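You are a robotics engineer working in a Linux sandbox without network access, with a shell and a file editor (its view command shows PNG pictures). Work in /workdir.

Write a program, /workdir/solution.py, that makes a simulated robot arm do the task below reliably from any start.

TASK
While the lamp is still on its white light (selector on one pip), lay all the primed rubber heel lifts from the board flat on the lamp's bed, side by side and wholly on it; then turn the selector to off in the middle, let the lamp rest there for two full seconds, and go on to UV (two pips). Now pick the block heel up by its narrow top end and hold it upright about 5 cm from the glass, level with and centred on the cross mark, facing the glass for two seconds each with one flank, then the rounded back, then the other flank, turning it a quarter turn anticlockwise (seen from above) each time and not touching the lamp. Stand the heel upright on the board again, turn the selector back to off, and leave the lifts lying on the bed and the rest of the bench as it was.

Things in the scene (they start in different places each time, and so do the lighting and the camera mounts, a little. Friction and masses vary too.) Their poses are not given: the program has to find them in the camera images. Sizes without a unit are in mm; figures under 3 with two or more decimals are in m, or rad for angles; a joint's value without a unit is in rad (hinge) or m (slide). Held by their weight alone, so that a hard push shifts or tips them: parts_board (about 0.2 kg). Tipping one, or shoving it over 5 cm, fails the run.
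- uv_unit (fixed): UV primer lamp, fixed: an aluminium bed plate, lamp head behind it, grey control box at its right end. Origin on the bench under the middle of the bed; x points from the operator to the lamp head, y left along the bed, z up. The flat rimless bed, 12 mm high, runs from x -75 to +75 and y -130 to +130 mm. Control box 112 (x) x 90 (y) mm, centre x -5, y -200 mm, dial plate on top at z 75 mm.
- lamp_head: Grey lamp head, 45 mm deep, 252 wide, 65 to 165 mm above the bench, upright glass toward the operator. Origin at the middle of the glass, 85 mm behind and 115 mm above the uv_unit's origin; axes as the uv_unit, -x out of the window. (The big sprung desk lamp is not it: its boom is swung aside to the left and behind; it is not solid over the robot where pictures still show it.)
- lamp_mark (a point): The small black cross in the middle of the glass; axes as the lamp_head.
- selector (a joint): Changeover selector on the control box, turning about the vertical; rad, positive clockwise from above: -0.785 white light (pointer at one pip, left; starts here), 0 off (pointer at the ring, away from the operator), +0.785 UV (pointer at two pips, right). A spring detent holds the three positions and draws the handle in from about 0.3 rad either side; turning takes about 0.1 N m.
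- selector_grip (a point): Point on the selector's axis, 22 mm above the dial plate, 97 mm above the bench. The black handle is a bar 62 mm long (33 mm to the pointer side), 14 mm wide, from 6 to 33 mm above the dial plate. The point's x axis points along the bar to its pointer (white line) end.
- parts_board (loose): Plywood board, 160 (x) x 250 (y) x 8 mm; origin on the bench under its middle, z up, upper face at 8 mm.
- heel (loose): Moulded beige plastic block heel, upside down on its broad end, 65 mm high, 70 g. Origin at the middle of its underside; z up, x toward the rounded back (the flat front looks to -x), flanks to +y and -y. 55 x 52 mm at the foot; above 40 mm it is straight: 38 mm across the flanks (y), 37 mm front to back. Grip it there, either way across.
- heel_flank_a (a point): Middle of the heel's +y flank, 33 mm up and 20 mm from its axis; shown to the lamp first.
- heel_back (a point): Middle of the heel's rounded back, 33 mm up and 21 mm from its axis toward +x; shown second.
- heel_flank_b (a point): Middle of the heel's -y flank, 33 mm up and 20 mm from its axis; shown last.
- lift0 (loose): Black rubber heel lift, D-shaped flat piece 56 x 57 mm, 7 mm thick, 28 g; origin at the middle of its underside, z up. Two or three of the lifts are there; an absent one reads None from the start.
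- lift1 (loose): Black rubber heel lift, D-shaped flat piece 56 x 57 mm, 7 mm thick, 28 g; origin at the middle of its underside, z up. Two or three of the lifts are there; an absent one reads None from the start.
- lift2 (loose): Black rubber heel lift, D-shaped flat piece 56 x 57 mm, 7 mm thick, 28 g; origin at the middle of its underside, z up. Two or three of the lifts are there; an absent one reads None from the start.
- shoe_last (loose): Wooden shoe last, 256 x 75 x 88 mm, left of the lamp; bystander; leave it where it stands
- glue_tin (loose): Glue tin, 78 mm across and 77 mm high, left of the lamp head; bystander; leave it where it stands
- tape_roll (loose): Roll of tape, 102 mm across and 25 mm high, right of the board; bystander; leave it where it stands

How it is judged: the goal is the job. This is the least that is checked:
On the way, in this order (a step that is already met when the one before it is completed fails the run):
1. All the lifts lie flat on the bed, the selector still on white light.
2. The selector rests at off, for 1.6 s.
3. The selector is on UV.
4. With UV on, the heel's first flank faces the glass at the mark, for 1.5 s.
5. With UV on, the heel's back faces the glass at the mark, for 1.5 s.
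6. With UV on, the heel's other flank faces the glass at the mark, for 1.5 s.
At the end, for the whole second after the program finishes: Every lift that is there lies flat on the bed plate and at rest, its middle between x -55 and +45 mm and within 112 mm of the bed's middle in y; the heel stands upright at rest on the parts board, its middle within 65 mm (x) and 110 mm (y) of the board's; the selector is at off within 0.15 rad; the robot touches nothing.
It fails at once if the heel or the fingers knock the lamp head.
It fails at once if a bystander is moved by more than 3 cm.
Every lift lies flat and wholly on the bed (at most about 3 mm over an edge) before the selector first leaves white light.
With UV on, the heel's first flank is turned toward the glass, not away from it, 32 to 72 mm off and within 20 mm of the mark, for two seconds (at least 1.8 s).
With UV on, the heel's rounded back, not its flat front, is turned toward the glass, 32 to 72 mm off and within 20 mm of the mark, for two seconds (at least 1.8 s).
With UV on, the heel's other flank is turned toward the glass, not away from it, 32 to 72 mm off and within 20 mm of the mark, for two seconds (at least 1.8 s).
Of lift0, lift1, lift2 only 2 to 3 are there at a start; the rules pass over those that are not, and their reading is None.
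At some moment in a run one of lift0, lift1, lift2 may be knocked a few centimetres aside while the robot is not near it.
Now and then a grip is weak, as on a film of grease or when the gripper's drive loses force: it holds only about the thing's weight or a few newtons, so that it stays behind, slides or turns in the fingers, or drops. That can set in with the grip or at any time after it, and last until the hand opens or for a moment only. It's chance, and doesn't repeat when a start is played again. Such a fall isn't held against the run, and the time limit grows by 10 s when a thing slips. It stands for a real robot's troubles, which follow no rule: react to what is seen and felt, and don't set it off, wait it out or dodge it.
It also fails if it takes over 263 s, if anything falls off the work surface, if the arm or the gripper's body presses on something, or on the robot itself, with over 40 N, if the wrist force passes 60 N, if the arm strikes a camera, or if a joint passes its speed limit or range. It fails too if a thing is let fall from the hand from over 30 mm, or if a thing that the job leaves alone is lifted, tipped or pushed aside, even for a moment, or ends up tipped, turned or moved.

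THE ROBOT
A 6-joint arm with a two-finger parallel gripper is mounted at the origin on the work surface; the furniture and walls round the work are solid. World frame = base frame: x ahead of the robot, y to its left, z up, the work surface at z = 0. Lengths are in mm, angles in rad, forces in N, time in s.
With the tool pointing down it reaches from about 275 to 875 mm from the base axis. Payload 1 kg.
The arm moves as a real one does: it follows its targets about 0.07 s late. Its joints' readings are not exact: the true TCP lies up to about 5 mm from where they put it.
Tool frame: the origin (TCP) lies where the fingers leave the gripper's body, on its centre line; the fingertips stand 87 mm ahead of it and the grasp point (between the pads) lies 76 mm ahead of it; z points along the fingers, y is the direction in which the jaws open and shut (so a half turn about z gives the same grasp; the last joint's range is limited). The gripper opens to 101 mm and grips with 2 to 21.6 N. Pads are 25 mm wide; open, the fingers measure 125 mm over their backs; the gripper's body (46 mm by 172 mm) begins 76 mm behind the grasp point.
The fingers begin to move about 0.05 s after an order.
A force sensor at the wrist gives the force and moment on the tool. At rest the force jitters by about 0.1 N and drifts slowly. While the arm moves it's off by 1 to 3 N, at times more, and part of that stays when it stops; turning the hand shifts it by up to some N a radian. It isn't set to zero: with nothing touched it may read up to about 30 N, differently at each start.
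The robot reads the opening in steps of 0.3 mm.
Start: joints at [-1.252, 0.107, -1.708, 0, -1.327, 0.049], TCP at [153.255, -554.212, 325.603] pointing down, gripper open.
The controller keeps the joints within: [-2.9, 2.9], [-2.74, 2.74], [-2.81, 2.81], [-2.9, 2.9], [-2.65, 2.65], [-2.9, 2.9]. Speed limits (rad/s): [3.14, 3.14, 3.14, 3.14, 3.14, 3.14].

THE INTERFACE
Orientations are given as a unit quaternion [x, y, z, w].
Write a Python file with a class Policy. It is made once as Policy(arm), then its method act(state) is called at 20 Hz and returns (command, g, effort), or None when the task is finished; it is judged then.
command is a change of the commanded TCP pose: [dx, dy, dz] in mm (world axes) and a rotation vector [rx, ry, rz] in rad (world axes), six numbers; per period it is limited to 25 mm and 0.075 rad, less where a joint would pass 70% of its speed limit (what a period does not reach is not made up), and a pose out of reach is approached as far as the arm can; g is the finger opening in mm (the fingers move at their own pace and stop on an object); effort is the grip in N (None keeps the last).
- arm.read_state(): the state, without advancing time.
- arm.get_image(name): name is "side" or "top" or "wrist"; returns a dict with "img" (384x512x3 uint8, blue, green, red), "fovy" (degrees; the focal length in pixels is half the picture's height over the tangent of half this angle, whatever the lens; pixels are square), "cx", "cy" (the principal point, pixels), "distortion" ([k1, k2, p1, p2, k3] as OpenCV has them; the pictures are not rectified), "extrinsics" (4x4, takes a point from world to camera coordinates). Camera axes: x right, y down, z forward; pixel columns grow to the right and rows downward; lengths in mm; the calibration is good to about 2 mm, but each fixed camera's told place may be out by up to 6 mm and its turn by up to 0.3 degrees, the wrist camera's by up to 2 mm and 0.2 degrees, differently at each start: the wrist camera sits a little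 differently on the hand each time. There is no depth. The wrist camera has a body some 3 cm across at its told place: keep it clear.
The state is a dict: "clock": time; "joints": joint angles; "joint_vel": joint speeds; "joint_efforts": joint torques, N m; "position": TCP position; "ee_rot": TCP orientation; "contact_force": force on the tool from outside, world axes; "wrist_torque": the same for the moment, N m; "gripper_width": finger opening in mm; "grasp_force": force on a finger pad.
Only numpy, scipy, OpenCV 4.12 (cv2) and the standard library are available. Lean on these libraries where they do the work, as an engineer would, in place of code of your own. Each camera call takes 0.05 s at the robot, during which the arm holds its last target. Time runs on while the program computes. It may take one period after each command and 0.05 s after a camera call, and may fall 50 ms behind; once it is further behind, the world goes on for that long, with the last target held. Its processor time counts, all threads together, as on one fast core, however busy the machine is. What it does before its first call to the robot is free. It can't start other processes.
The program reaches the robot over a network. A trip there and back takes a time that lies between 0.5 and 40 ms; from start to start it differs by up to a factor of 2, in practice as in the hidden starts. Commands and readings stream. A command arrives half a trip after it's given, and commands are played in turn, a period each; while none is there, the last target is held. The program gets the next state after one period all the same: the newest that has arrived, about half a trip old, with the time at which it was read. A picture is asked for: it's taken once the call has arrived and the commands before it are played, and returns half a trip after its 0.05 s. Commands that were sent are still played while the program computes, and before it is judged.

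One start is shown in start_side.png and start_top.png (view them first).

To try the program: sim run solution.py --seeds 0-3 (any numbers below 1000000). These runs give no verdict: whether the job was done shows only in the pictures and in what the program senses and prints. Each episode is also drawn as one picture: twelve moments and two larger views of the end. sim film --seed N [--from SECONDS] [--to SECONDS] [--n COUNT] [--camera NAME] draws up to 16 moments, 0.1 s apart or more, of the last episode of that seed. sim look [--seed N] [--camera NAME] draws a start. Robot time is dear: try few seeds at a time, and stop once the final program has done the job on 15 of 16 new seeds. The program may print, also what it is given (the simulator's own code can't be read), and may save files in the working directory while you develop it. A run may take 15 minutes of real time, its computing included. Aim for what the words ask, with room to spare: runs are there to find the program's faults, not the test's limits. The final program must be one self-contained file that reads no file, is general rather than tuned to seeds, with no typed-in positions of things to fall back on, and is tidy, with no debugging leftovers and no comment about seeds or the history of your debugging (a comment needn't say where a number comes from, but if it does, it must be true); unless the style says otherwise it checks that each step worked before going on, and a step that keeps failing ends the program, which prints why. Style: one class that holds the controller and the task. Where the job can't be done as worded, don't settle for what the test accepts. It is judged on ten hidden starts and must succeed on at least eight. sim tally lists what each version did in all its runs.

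View /workdir/start_side.png

View /workdir/start_top.png

```bash
cd /workdir; ls -la; sim --help; nproc; python3 -c "import cv2,scipy,numpy;print(cv2.__version__,scipy.__version__,numpy.__version__)"
```

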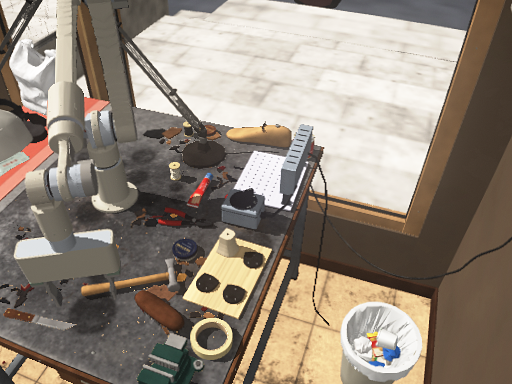

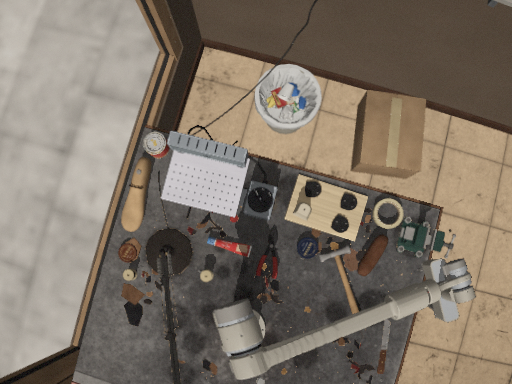

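```text
total 624
drwxr-xr-x  3 agent agent   4096 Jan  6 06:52 .
drwxr-xr-x 23 root  root    4096 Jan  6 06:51 ..
drwxr-xr-x  2 agent agent   4096 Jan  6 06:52 pics
-rw-r--r--  1 agent agent 306793 Jan  1  1970 start_side.png
-rw-r--r--  1 agent agent 318119 Jan  1  1970 start_top.png
usage: sim [-h] {run,look,film,tally} ...

positional arguments:
  {run,look,film,tally}

options:
  -h, --help            show this help message and exit
4
4.12.0 1.16.1 2.3.5
```

```bash
cd /workdir; for c in run look film tally; do sim $c --help; done; ls pics; python3 -c "
import cv2
for n in ['side','top']:
    im=cv2.imread(f'start_{n}.png'); 
    c=im[110:370,130:400] if n=='side' else im[110:290,110:440]
    cv2.imwrite(f'/tmp/{n}.png',cv2.resize(c,None,fx=4,fy=4,interpolation=cv2.INTER_CUBIC))
"
```

View /tmp/top.png

View /tmp/side.png

```text
usage: sim run [-h] [--seeds SEEDS] [--film] program

positional arguments:
  program

options:
  -h, --help     show this help message and exit
  --seeds SEEDS
  --film
usage: sim look [-h] [--seed SEED] [--camera CAMERA]

options:
  -h, --help       show this help message and exit
  --seed SEED
  --camera CAMERA
usage: sim film [-h] [--seed SEED] [--from START] [--to STOP] [--n N]
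                [--camera CAMERA]

options:
  -h, --help       show this help message and exit
  --seed SEED
  --from START
  --to STOP
  --n N
  --camera CAMERA
usage: sim tally [-h] [program]

positional arguments:
  program

options:
  -h, --help  show this help message and exit
```

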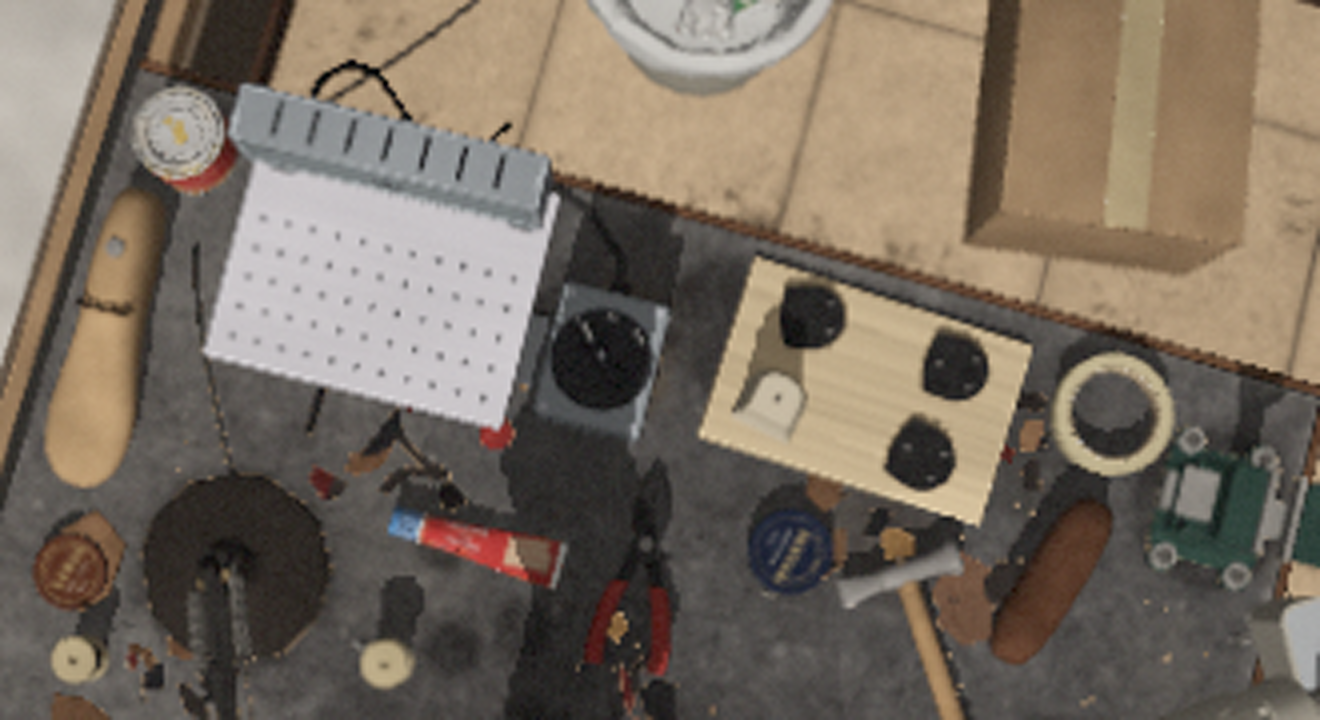

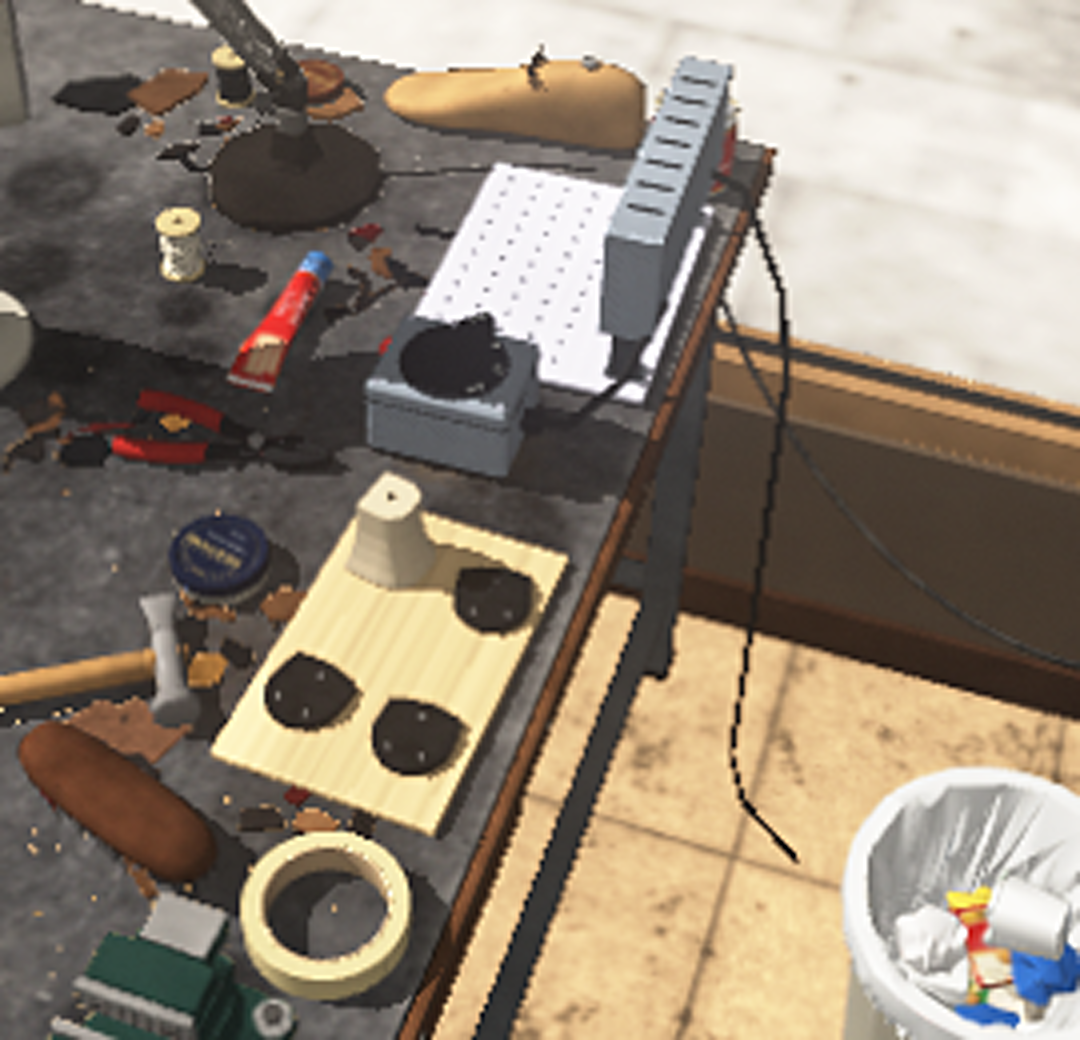

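```bash
cd /workdir; for s in 1 2 3 4 5 6 7 8; do sim look --seed $s --camera top; done; sim look --seed 1 --camera wrist; sim look --seed 1; ls pics
```

```text
picture: /workdir/pics/look_1.png
picture: /workdir/pics/look_2.png
picture: /workdir/pics/look_3.png
picture: /workdir/pics/look_4.png
picture: /workdir/pics/look_5.png
picture: /workdir/pics/look_6.png
picture: /workdir/pics/look_7.png
picture: /workdir/pics/look_8.png
picture: /workdir/pics/look_9.png
picture: /workdir/pics/look_10.png
look_1.png
look_10.png
look_2.png
look_3.png
look_4.png
look_5.png
look_6.png
look_7.png
look_8.png
look_9.png
```

```bash
cd /workdir; python3 -c "
import cv2,numpy as np
ims=[cv2.imread(f'pics/look_{i}.png') for i in range(1,11)]
print([i.shape for i in ims])
ims=[cv2.resize(i,(512,384)) for i in ims[:9]]
cv2.imwrite('/tmp/m.png',np.vstack([np.hstack(ims[i*3:i*3+3]) for i in range(3)]))
"
```

View /tmp/m.png

```text
[(384, 512, 3), (384, 512, 3), (384, 512, 3), (384, 512, 3), (384, 512, 3), (384, 512, 3), (384, 512, 3), (384, 512, 3), (384, 512, 3), (384, 512, 3)]
```

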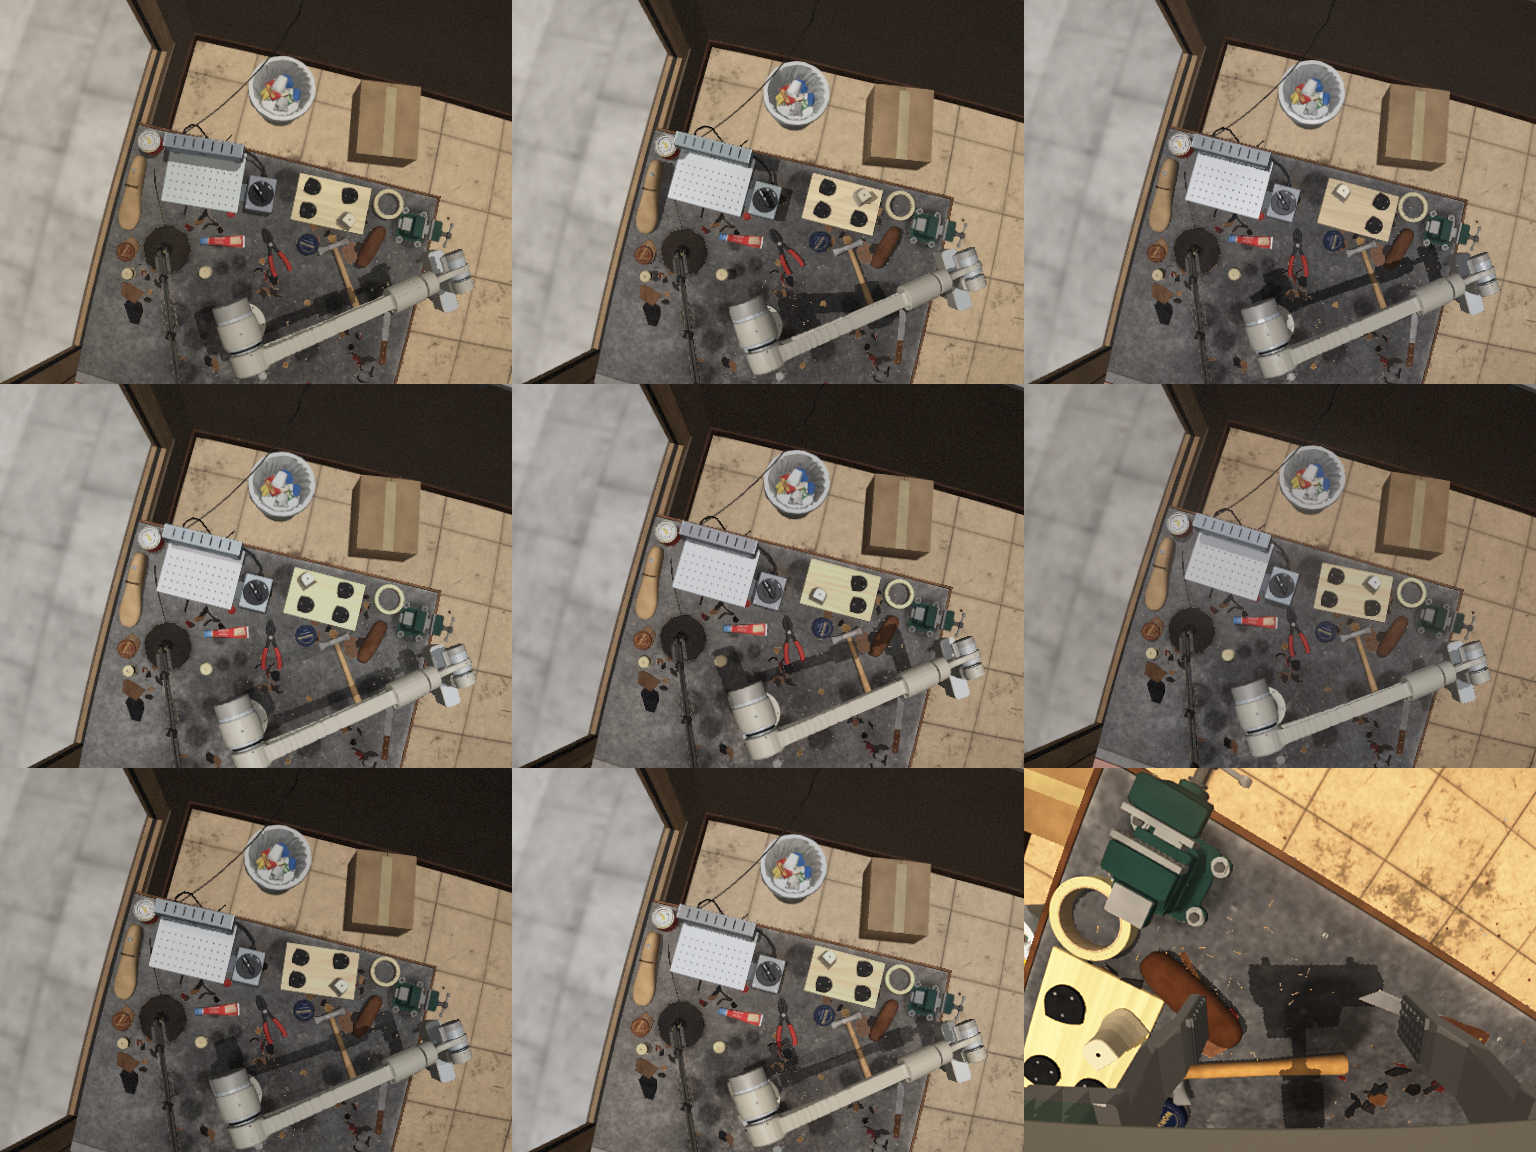

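```bash
mkdir -p /workdir/dev; cd /workdir; cat > dev/p0.py <<'E'
import numpy as np, pickle
from scipy.spatial.transform import Rotation as R
np.set_printoptions(precision=3,suppress=True)
class Policy:
    def __init__(s,arm):
        s.arm=arm
    def act(s,st):
        print(st)
        d={}
        for n in ['side','top','wrist']:
            im=s.arm.get_image(n); d[n]=im
            print(n,{k:v for k,v in im.items() if k!='img'})
            print('pose',np.linalg.inv(np.array(im['extrinsics'])))
        T=np.eye(4);T[:3,:3]=R.from_quat(st['ee_rot']).as_matrix();T[:3,3]=st['position']
        print(T)
        print(np.linalg.inv(T)@np.linalg.inv(np.array(d['wrist']['extrinsics'])))
        pickle.dump(d,open('/workdir/dev/p0.pkl','wb'))
        return None
E
sim run dev/p0.py --seeds 1
```

```text
seed 1: ran (1.51 s)
  peaks (forces smoothed over 0.04 s; joint_speed as a share of its limit): {'wrist_N': 0.37, 'joint_speed': 0.0}
  printed:
    {'clock': 0.0, 'joints': array([-1.252,  0.106, -1.722,  0.003, -1.327,  0.049]), 'joint_vel': array([ 0.001,  0.003, -0.005,  0.002,  0.   ,  0.   ]), 'joint_efforts': array([  0.029, -16.959,  13.648,  -0.612,  -0.041,   0.026]), 'position': array([ 152.128, -549.219,  318.109]), 'ee_rot': array([ 0.796, -0.606, -0.005, -0.005]), 'contact_force': array([ 0.64 , -4.215, -1.895]), 'wrist_torque': array([0.017, 0.001, 0.015]), 'grasp_force': 0.0, 'gripper_width': 100.786}
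    side {'fovy': 46.318736417826415, 'cx': 253.2549044733372, 'cy': 202.32104412068963, 'distortion': array([-0.091,  0.   ,  0.   ,  0.   ,  0.   ]), 'extrinsics': array([[   0.999,    0.043,   -0.009, -451.408],
           [   0.024,   -0.693,   -0.72 ,  -15.102],
           [  -0.037,    0.719,   -0.694, 1457.436],
           [   0.   ,    0.   ,    0.   ,    1.   ]])}
    pose [[    0.999     0.024    -0.037   505.203]
     [    0.043    -0.693     0.719 -1039.383]
     [   -0.009    -0.72     -0.694   996.277]
     [    0.        0.        0.        1.   ]]
    top {'fovy': 40.01922336222658, 'cx': 263.3876966449643, 'cy': 187.85278189812146, 'distortion': array([-0.227,  0.   ,  0.   ,  0.   ,  0.   ]), 'extrinsics': array([[  -0.019,   -1.   ,    0.002,  -59.739],
           [  -0.995,    0.019,   -0.102,  449.409],
           [   0.102,   -0.004,   -0.995, 1731.116],
           [   0.   ,    0.   ,    0.   ,    1.   ]])}
    pose [[  -0.019   -0.995    0.102  268.838]
     [  -1.       0.019   -0.004  -60.747]
     [   0.002   -0.102   -0.995 1768.145]
     [   0.       0.       0.       1.   ]]
    wrist {'fovy': 63.55370033811989, 'cx': 255.3321736792077, 'cy': 187.65577791989676, 'distortion': array([-0.066,  0.   ,  0.   ,  0.   ,  0.   ]), 'extrinsics': array([[ -0.964,  -0.266,  -0.001,  15.563],
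           [ -0.255,   0.922,   0.292, 505.843],
           [ -0.077,   0.282,  -0.956, 549.461],
           [  0.   ,   0.   ,   0.   ,   1.   ]])}
    pose [[  -0.964   -0.255   -0.077  186.086]
     [  -0.266    0.922    0.282 -617.142]
     [  -0.001    0.292   -0.956  377.538]
     [   0.       0.       0.       1.   ]]
    [[   0.266   -0.964   -0.002  152.128]
     [  -0.964   -0.266    0.014 -549.219]
     [  -0.014   -0.002   -1.     318.109]
     [   0.       0.       0.       1.   ]]
    [[  0.     -0.96   -0.279  73.652]
     [  1.      0.      0.001 -14.785]
     [ -0.001  -0.279   0.96  -60.458]
     [  0.      0.      0.      1.   ]]
1 run
```

```bash
cd /workdir; cat > dev/util.py <<'E'
import numpy as np, cv2, pickle
def K(im):
    f=192/np.tan(np.radians(im['fovy'])/2)
    return np.array([[f,0,im['cx']],[0,f,im['cy']],[0,0,1]])
def proj(im,P):
    E=np.array(im['extrinsics']); P=np.asarray(P,float)
    c=P@E[:3,:3].T+E[:3,3]; n=c[...,:2]/c[...,2:]
    r2=(n**2).sum(-1,keepdims=True); k=im['distortion']
    n=n*(1+k[0]*r2); k=K(im)
    return n*k[0,0]+k[:2,2]
def ortho(im,x0,x1,y0,y1,z,res):
    xs=np.arange(x1,x0,-res); ys=np.arange(y1,y0,-res)
    X,Y=np.meshgrid(xs,ys,indexing='ij')
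    uv=proj(im,np.stack([X,Y,X*0+z],-1)).astype(np.float32)
    o=cv2.remap(im['img'],uv[...,0],uv[...,1],cv2.INTER_CUBIC)
    return o
def grid(o,x0,x1,y0,y1,res,step=100):
    o=o.copy()
    for x in range(int(np.ceil(x0/step))*step,int(x1),step):
        r=int((x1-x)/res); cv2.line(o,(0,r),(o.shape[1],r),(0,255,0),1); cv2.putText(o,str(x),(0,r),0,.4,(0,255,255))
    for y in range(int(np.ceil(y0/step))*step,int(y1),step):
        r=int((y1-y)/res); cv2.line(o,(r,0),(r,o.shape[0]),(0,255,0),1); cv2.putText(o,str(y),(r,12),0,.4,(0,255,255))
    return o
E
cd dev; python3 -c "
from util import *
d=pickle.load(open('p0.pkl','rb'))
cv2.imwrite('/tmp/o.png',grid(ortho(d['top'],-100,750,-750,550,10,1),-100,750,-750,550,1))"
```

View /tmp/o.png

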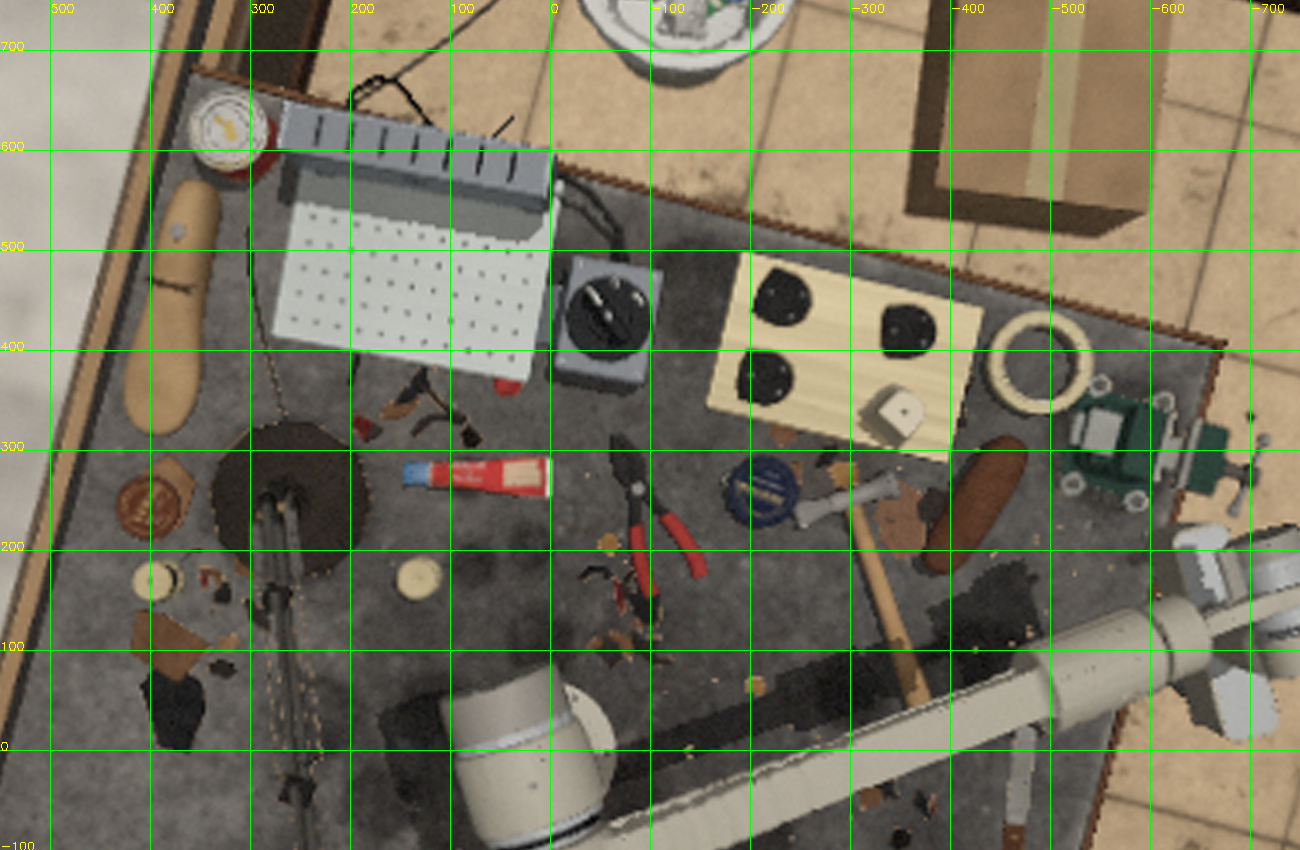

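```bash
cd /workdir; cat > dev/p1.py <<'E'
import numpy as np, pickle, time
from scipy.spatial.transform import Rotation as R
np.set_printoptions(precision=3,suppress=True,linewidth=200)
def down(yaw,tilt=0): return R.from_euler('z',yaw)*R.from_euler('y',tilt)*R.from_euler('x',np.pi)
class Policy:
    def __init__(s,arm):
        s.arm=arm; s.g=100; s.gen=s.run(); s.log=[]; s.shots=[]
    def act(s,st):
        s.st=st; s.log.append(st)
        try: c=next(s.gen)
        except StopIteration:
            tag=int(s.shots[0][1]['img'].sum()%100000)
            print('tag',tag)
            pickle.dump((s.shots,s.log),open(f'/workdir/dev/p1_{tag}.pkl','wb')); return None
        return c,s.g,None
    def wait(s,n):
        for i in range(n): yield np.zeros(6)
    def go(s,p,r):
        for k in range(2):
            d=np.r_[np.array(p)-s.st['position'],(r*R.from_quat(s.st['ee_rot']).inv()).as_rotvec()]
            n=int(max(np.linalg.norm(d[:3])/10,np.linalg.norm(d[3:])/.04,3))+2
            w=np.diff((1-np.cos(np.linspace(0,np.pi,n+1)))/2)
            for a in w: yield d*a
            yield from s.wait(8)
            print(round(s.st['clock'],2),'err',np.array(p)-s.st['position'],(r*R.from_quat(s.st['ee_rot']).inv()).as_rotvec(),s.st['joints'],s.st['contact_force'])
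    def shot(s,name,cams=('wrist',)):
        for c in cams: s.shots.append((name+'_'+c,s.arm.get_image(c),s.st))
    def run(s):
        s.shot('start',('top','side'))
        yield from s.wait(5)
        print(s.st['position'])
        yield from s.go([330,-280,270],down(-.25)); s.shot('board')
        yield from s.go([355,-285,200],down(-.25)); s.shot('boardlow')
        yield from s.go([400,-50,250],down(-.25)); s.shot('dial')
        yield from s.go([410,145,300],down(-.25)); s.shot('bed')
        yield from s.go([440,140,260],down(-.25+2.8)); s.shot('bedrev',('wrist','top','side'))
E
sim run dev/p1.py --seeds 1-3
```

```text
seed 1: ran (15.52 s)
  peaks (forces smoothed over 0.04 s; joint_speed as a share of its limit): {'wrist_N': 1.69, 'joint_speed': 0.4}
  printed:
    [ 152.161 -549.067  317.826]
    2.48 err [-0.762  4.837 -7.386] [ 0.005  0.013 -0.001] [-0.648 -0.211 -2.104  0.004 -1.235 -0.401] [ 1.048 -3.36  -2.152]
    3.12 err [-0.412  0.519 -0.405] [0.001 0.001 0.   ] [-0.639 -0.206 -2.114 -0.    -1.233 -0.388] [ 1.064 -3.496 -1.488]
    4.05 err [-0.41   0.166 -0.721] [ 0.001  0.001 -0.   ] [-0.614 -0.067 -2.13  -0.    -1.077 -0.365] [ 1.011 -3.021 -1.808]
    4.7 err [ 0.281 -0.437  0.502] [-0.001 -0.001 -0.   ] [-0.614 -0.066 -2.131  0.    -1.078 -0.365] [ 0.818 -3.402 -2.205]
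    6.47 err [0.403 0.023 0.287] [-0.    -0.001  0.   ] [-0.055 -0.269 -2.205  0.    -1.206  0.196] [ 0.844 -3.169 -2.165]
    7.12 err [-0.16   0.169 -0.036] [0. 0. 0.] [-0.055 -0.268 -2.204 -0.    -1.206  0.196] [ 0.755 -3.198 -2.005]
    8.68 err [ 0.163 -0.048  0.239] [ 0.    -0.001 -0.   ] [ 0.405 -0.227 -2.074 -0.    -1.294  0.655] [ 0.858 -3.334 -2.251]
    9.33 err [-0.192 -0.023 -0.078] [-0.  0. -0.] [ 0.405 -0.227 -2.074 -0.    -1.294  0.655] [ 0.989 -3.253 -1.964]
    13.35 err [-0.099 -0.121 -0.229] [ 0. -0. -0.] [ 0.369 -0.12  -2.059  0.    -1.203 -2.181] [-0.409 -3.126 -1.93 ]
    14.0 err [-0.09  -0.005 -0.021] [ 0. -0.  0.] [ 0.369 -0.12  -2.059 -0.    -1.203 -2.181] [-0.451 -3.238 -1.962]
    tag 92332
seed 2: ran (15.52 s)
  peaks (forces smoothed over 0.04 s; joint_speed as a share of its limit): {'wrist_N': 1.69, 'joint_speed': 0.4}
  printed:
    [ 152.159 -549.067  317.831]
    2.48 err [-0.765  4.837 -7.377] [ 0.005  0.013 -0.001] [-0.648 -0.211 -2.104  0.004 -1.235 -0.401] [-0.394 -1.364 -6.43 ]
    3.12 err [-0.414  0.516 -0.411] [0.001 0.001 0.   ] [-0.639 -0.206 -2.114 -0.    -1.233 -0.388] [ 0.005 -1.397 -6.239]
    4.05 err [-0.408  0.167 -0.72 ] [ 0.001  0.001 -0.   ] [-0.614 -0.067 -2.13  -0.    -1.077 -0.365] [ 0.458 -1.673 -6.401]
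    4.7 err [ 0.283 -0.437  0.501] [-0.001 -0.001 -0.   ] [-0.614 -0.066 -2.131  0.    -1.078 -0.365] [-0.058 -1.295 -6.152]
    6.47 err [0.401 0.025 0.284] [-0.    -0.001  0.   ] [-0.055 -0.269 -2.205  0.    -1.206  0.196] [-0.052 -1.303 -6.452]
    7.12 err [-0.156  0.168 -0.031] [ 0. -0.  0.] [-0.055 -0.268 -2.204 -0.    -1.206  0.196] [-0.076 -1.363 -6.556]
    8.68 err [ 0.159 -0.049  0.235] [ 0.    -0.001 -0.   ] [ 0.405 -0.227 -2.074 -0.    -1.294  0.655] [-0.041 -1.38  -6.614]
    9.33 err [-0.191 -0.014 -0.076] [-0.  0. -0.] [ 0.405 -0.227 -2.074 -0.    -1.294  0.655] [-0.129 -1.377 -6.66 ]
    13.35 err [-0.1   -0.128 -0.227] [ 0. -0. -0.] [ 0.369 -0.12  -2.059  0.    -1.203 -2.181] [-0.808 -1.54  -6.613]
    14.0 err [-0.089 -0.008 -0.033] [0. 0. 0.] [ 0.369 -0.12  -2.059 -0.    -1.203 -2.181] [-0.735 -1.621 -6.537]
    tag 23750
seed 3: ran (15.52 s)
  peaks (forces smoothed over 0.04 s; joint_speed as a share of its limit): {'wrist_N': 1.69, 'joint_speed': 0.4}
  printed:
    [ 152.18  -549.083  317.872]
    2.48 err [-0.742  4.822 -7.335] [ 0.005  0.013 -0.001] [-0.648 -0.211 -2.105  0.004 -1.235 -0.4  ] [ 1.715 -0.136 -0.173]
    3.13 err [-0.417  0.516 -0.413] [0.001 0.001 0.   ] [-0.639 -0.206 -2.114 -0.    -1.233 -0.388] [1.812 0.037 0.085]
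    4.05 err [-0.416  0.17  -0.727] [ 0.001  0.001 -0.   ] [-0.614 -0.067 -2.13  -0.    -1.077 -0.365] [ 1.781 -0.083  0.35 ]
    4.7 err [ 0.295 -0.442  0.512] [-0.001 -0.001 -0.   ] [-0.614 -0.066 -2.132  0.    -1.078 -0.365] [1.732 0.336 0.252]
    6.47 err [0.398 0.026 0.282] [-0.    -0.001  0.   ] [-0.055 -0.269 -2.205  0.    -1.206  0.196] [ 1.872  0.171 -0.043]
    7.12 err [-0.159  0.169 -0.038] [0. 0. 0.] [-0.055 -0.268 -2.204 -0.    -1.206  0.196] [1.792 0.294 0.003]
    8.69 err [ 0.164 -0.048  0.24 ] [ 0.    -0.001 -0.   ] [ 0.405 -0.227 -2.074 -0.    -1.294  0.655] [ 1.76   0.198 -0.274]
    9.34 err [-0.197 -0.021 -0.081] [-0.  0. -0.] [ 0.405 -0.227 -2.074 -0.    -1.294  0.655] [ 1.646  0.15  -0.244]
    13.36 err [-0.096 -0.122 -0.222] [ 0. -0. -0.] [ 0.369 -0.12  -2.059  0.    -1.203 -2.181] [ 1.853 -0.263 -0.045]
    14.01 err [-0.101 -0.013 -0.041] [0. 0. 0.] [ 0.369 -0.12  -2.059 -0.    -1.203 -2.181] [ 1.748 -0.222 -0.091]
    tag 15279
seed 1 drawn, picture: /workdir/pics/film_4_1.png
seed 2 drawn, picture: /workdir/pics/film_4_2.png
seed 3 drawn, picture: /workdir/pics/film_4_3.png
3 run
```

```bash
cd /workdir/dev; python3 -c "
from util import *
for t in [92332,23750,15279]:
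    sh,log=pickle.load(open(f'p1_{t}.pkl','rb'))
    print([s[0] for s in sh])
    ims=[s[1]['img'] for s in sh[2:8]]
    cv2.imwrite(f'/tmp/w{t}.png',np.vstack([np.hstack(ims[:3]),np.hstack(ims[3:])]))
for l in log[:60:3]: print(round(l['clock'],3),l['position'].round(1))
"
```

View /tmp/w92332.png

View /tmp/w23750.png

View /tmp/w15279.png

```text
['start_top', 'start_side', 'board_wrist', 'boardlow_wrist', 'dial_wrist', 'bed_wrist', 'bedrev_wrist', 'bedrev_top', 'bedrev_side']
['start_top', 'start_side', 'board_wrist', 'boardlow_wrist', 'dial_wrist', 'bed_wrist', 'bedrev_wrist', 'bedrev_top', 'bedrev_side']
['start_top', 'start_side', 'board_wrist', 'boardlow_wrist', 'dial_wrist', 'bed_wrist', 'bedrev_wrist', 'bedrev_top', 'bedrev_side']
0.0 [ 152.1 -549.2  318.1]
0.283 [ 152.1 -549.1  317.8]
0.433 [ 152.2 -549.1  318.1]
0.583 [ 154.2 -547.3  319.2]
0.733 [ 164.  -535.8  320.9]
0.883 [ 179.3 -513.7  318. ]
1.033 [ 198.9 -483.9  313.2]
1.183 [ 221.8 -449.2  307.5]
1.333 [ 246.2 -412.1  301.2]
1.483 [ 270.2 -375.4  295. ]
1.633 [ 292.1 -342.1  289.1]
1.783 [ 310.1 -314.6  284.3]
1.933 [ 323.  -295.   280.8]
2.083 [ 330.  -285.5  278.7]
2.233 [ 330.9 -284.9  278.4]
2.383 [ 330.8 -284.8  277.5]
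2.533 [ 330.7 -284.8  277.2]
2.683 [ 331.3 -283.8  275.6]
2.833 [ 329.8 -280.1  269.4]
2.983 [ 330.3 -280.5  270.2]
```

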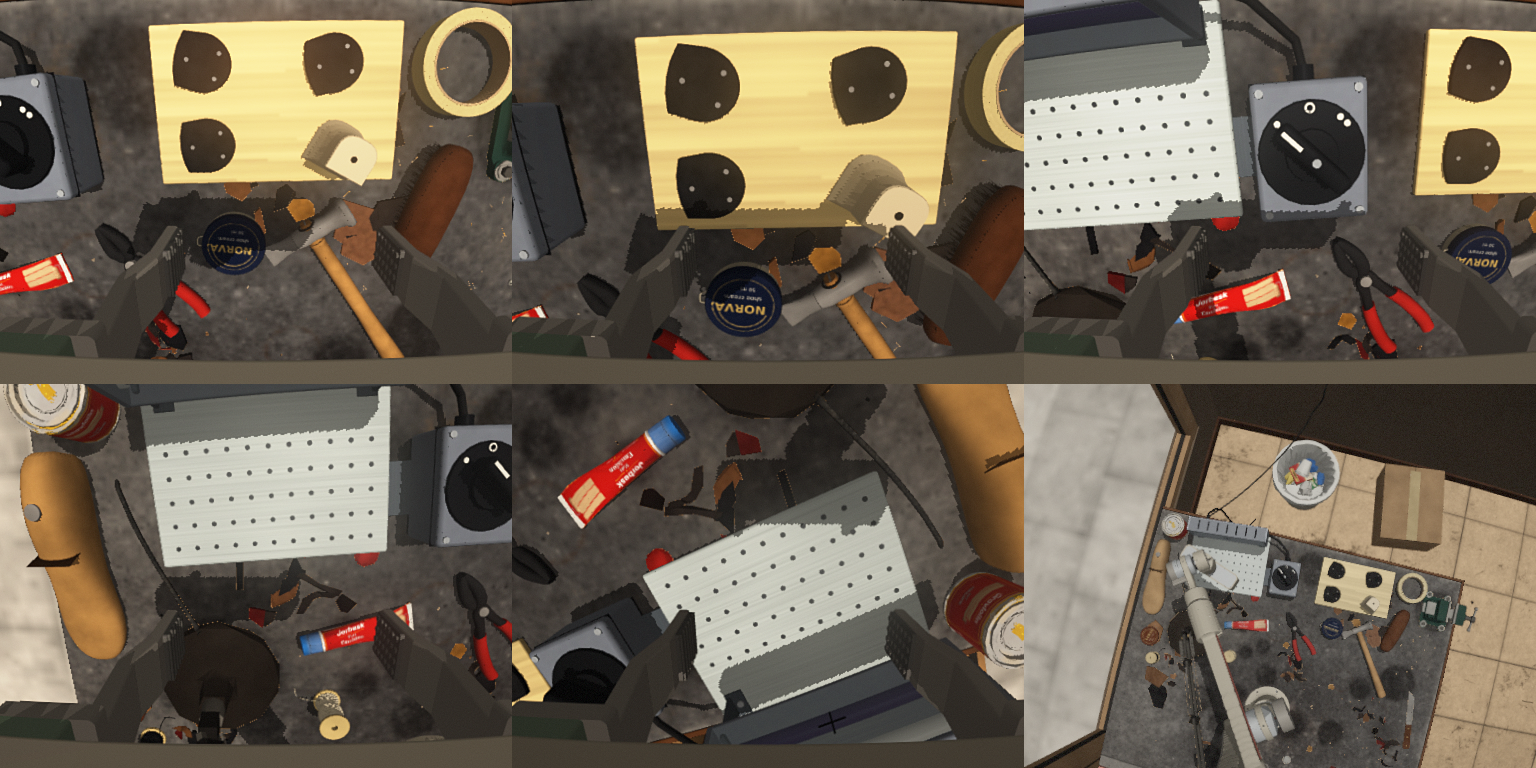

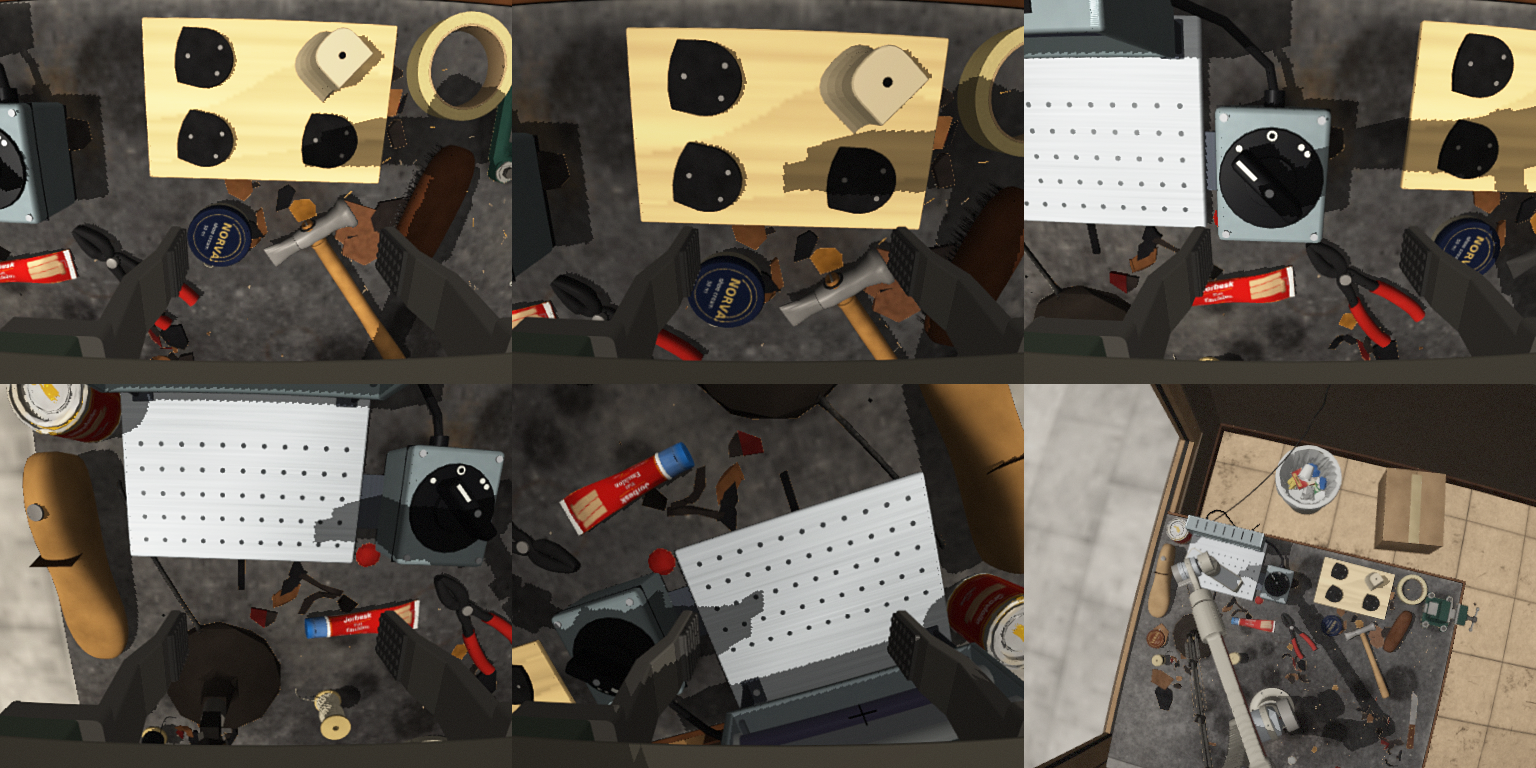

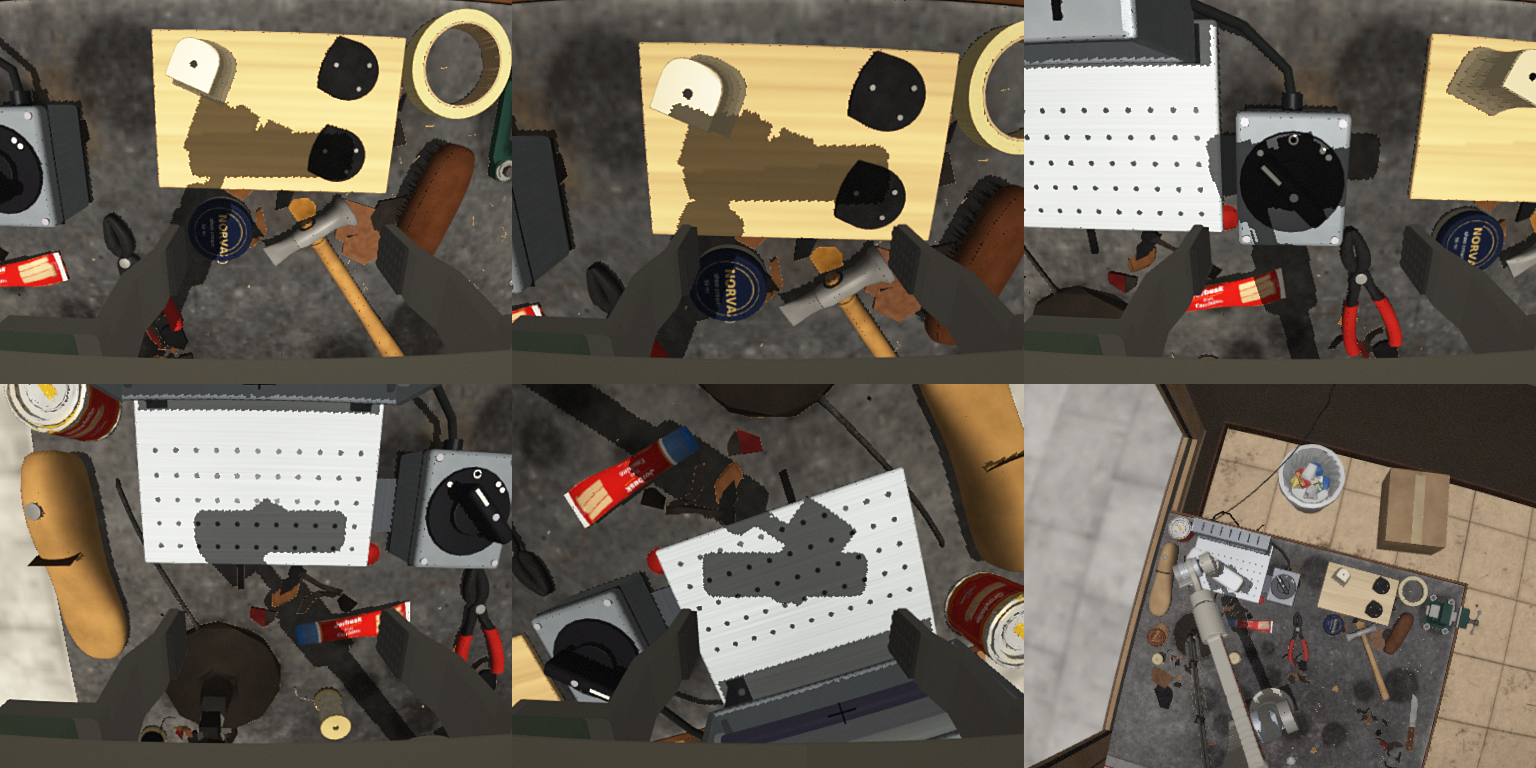

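```bash
cd /workdir/dev; python3 -c "
from util import *
sh,log=pickle.load(open('p1_23750.pkl','rb'))
S={s[0]:s[1] for s in sh}
a=grid(ortho(S['boardlow_wrist'],280,520,-440,-140,15,.4),280,520,-440,-140,.4,50)
b=grid(ortho(S['boardlow_wrist'],280,520,-440,-140,73,.4),280,520,-440,-140,.4,50)
c=grid(ortho(S['bed_wrist'],350,590,-10,290,12,.4),350,590,-10,290,.4,50)
d=grid(ortho(S['dial_wrist'],300,540,-200,100,75,.4),300,540,-200,100,.4,50)
cv2.imwrite('/tmp/o.png',np.vstack([np.hstack([a,b]),np.hstack([c,d])]))
"
```

View /tmp/o.png

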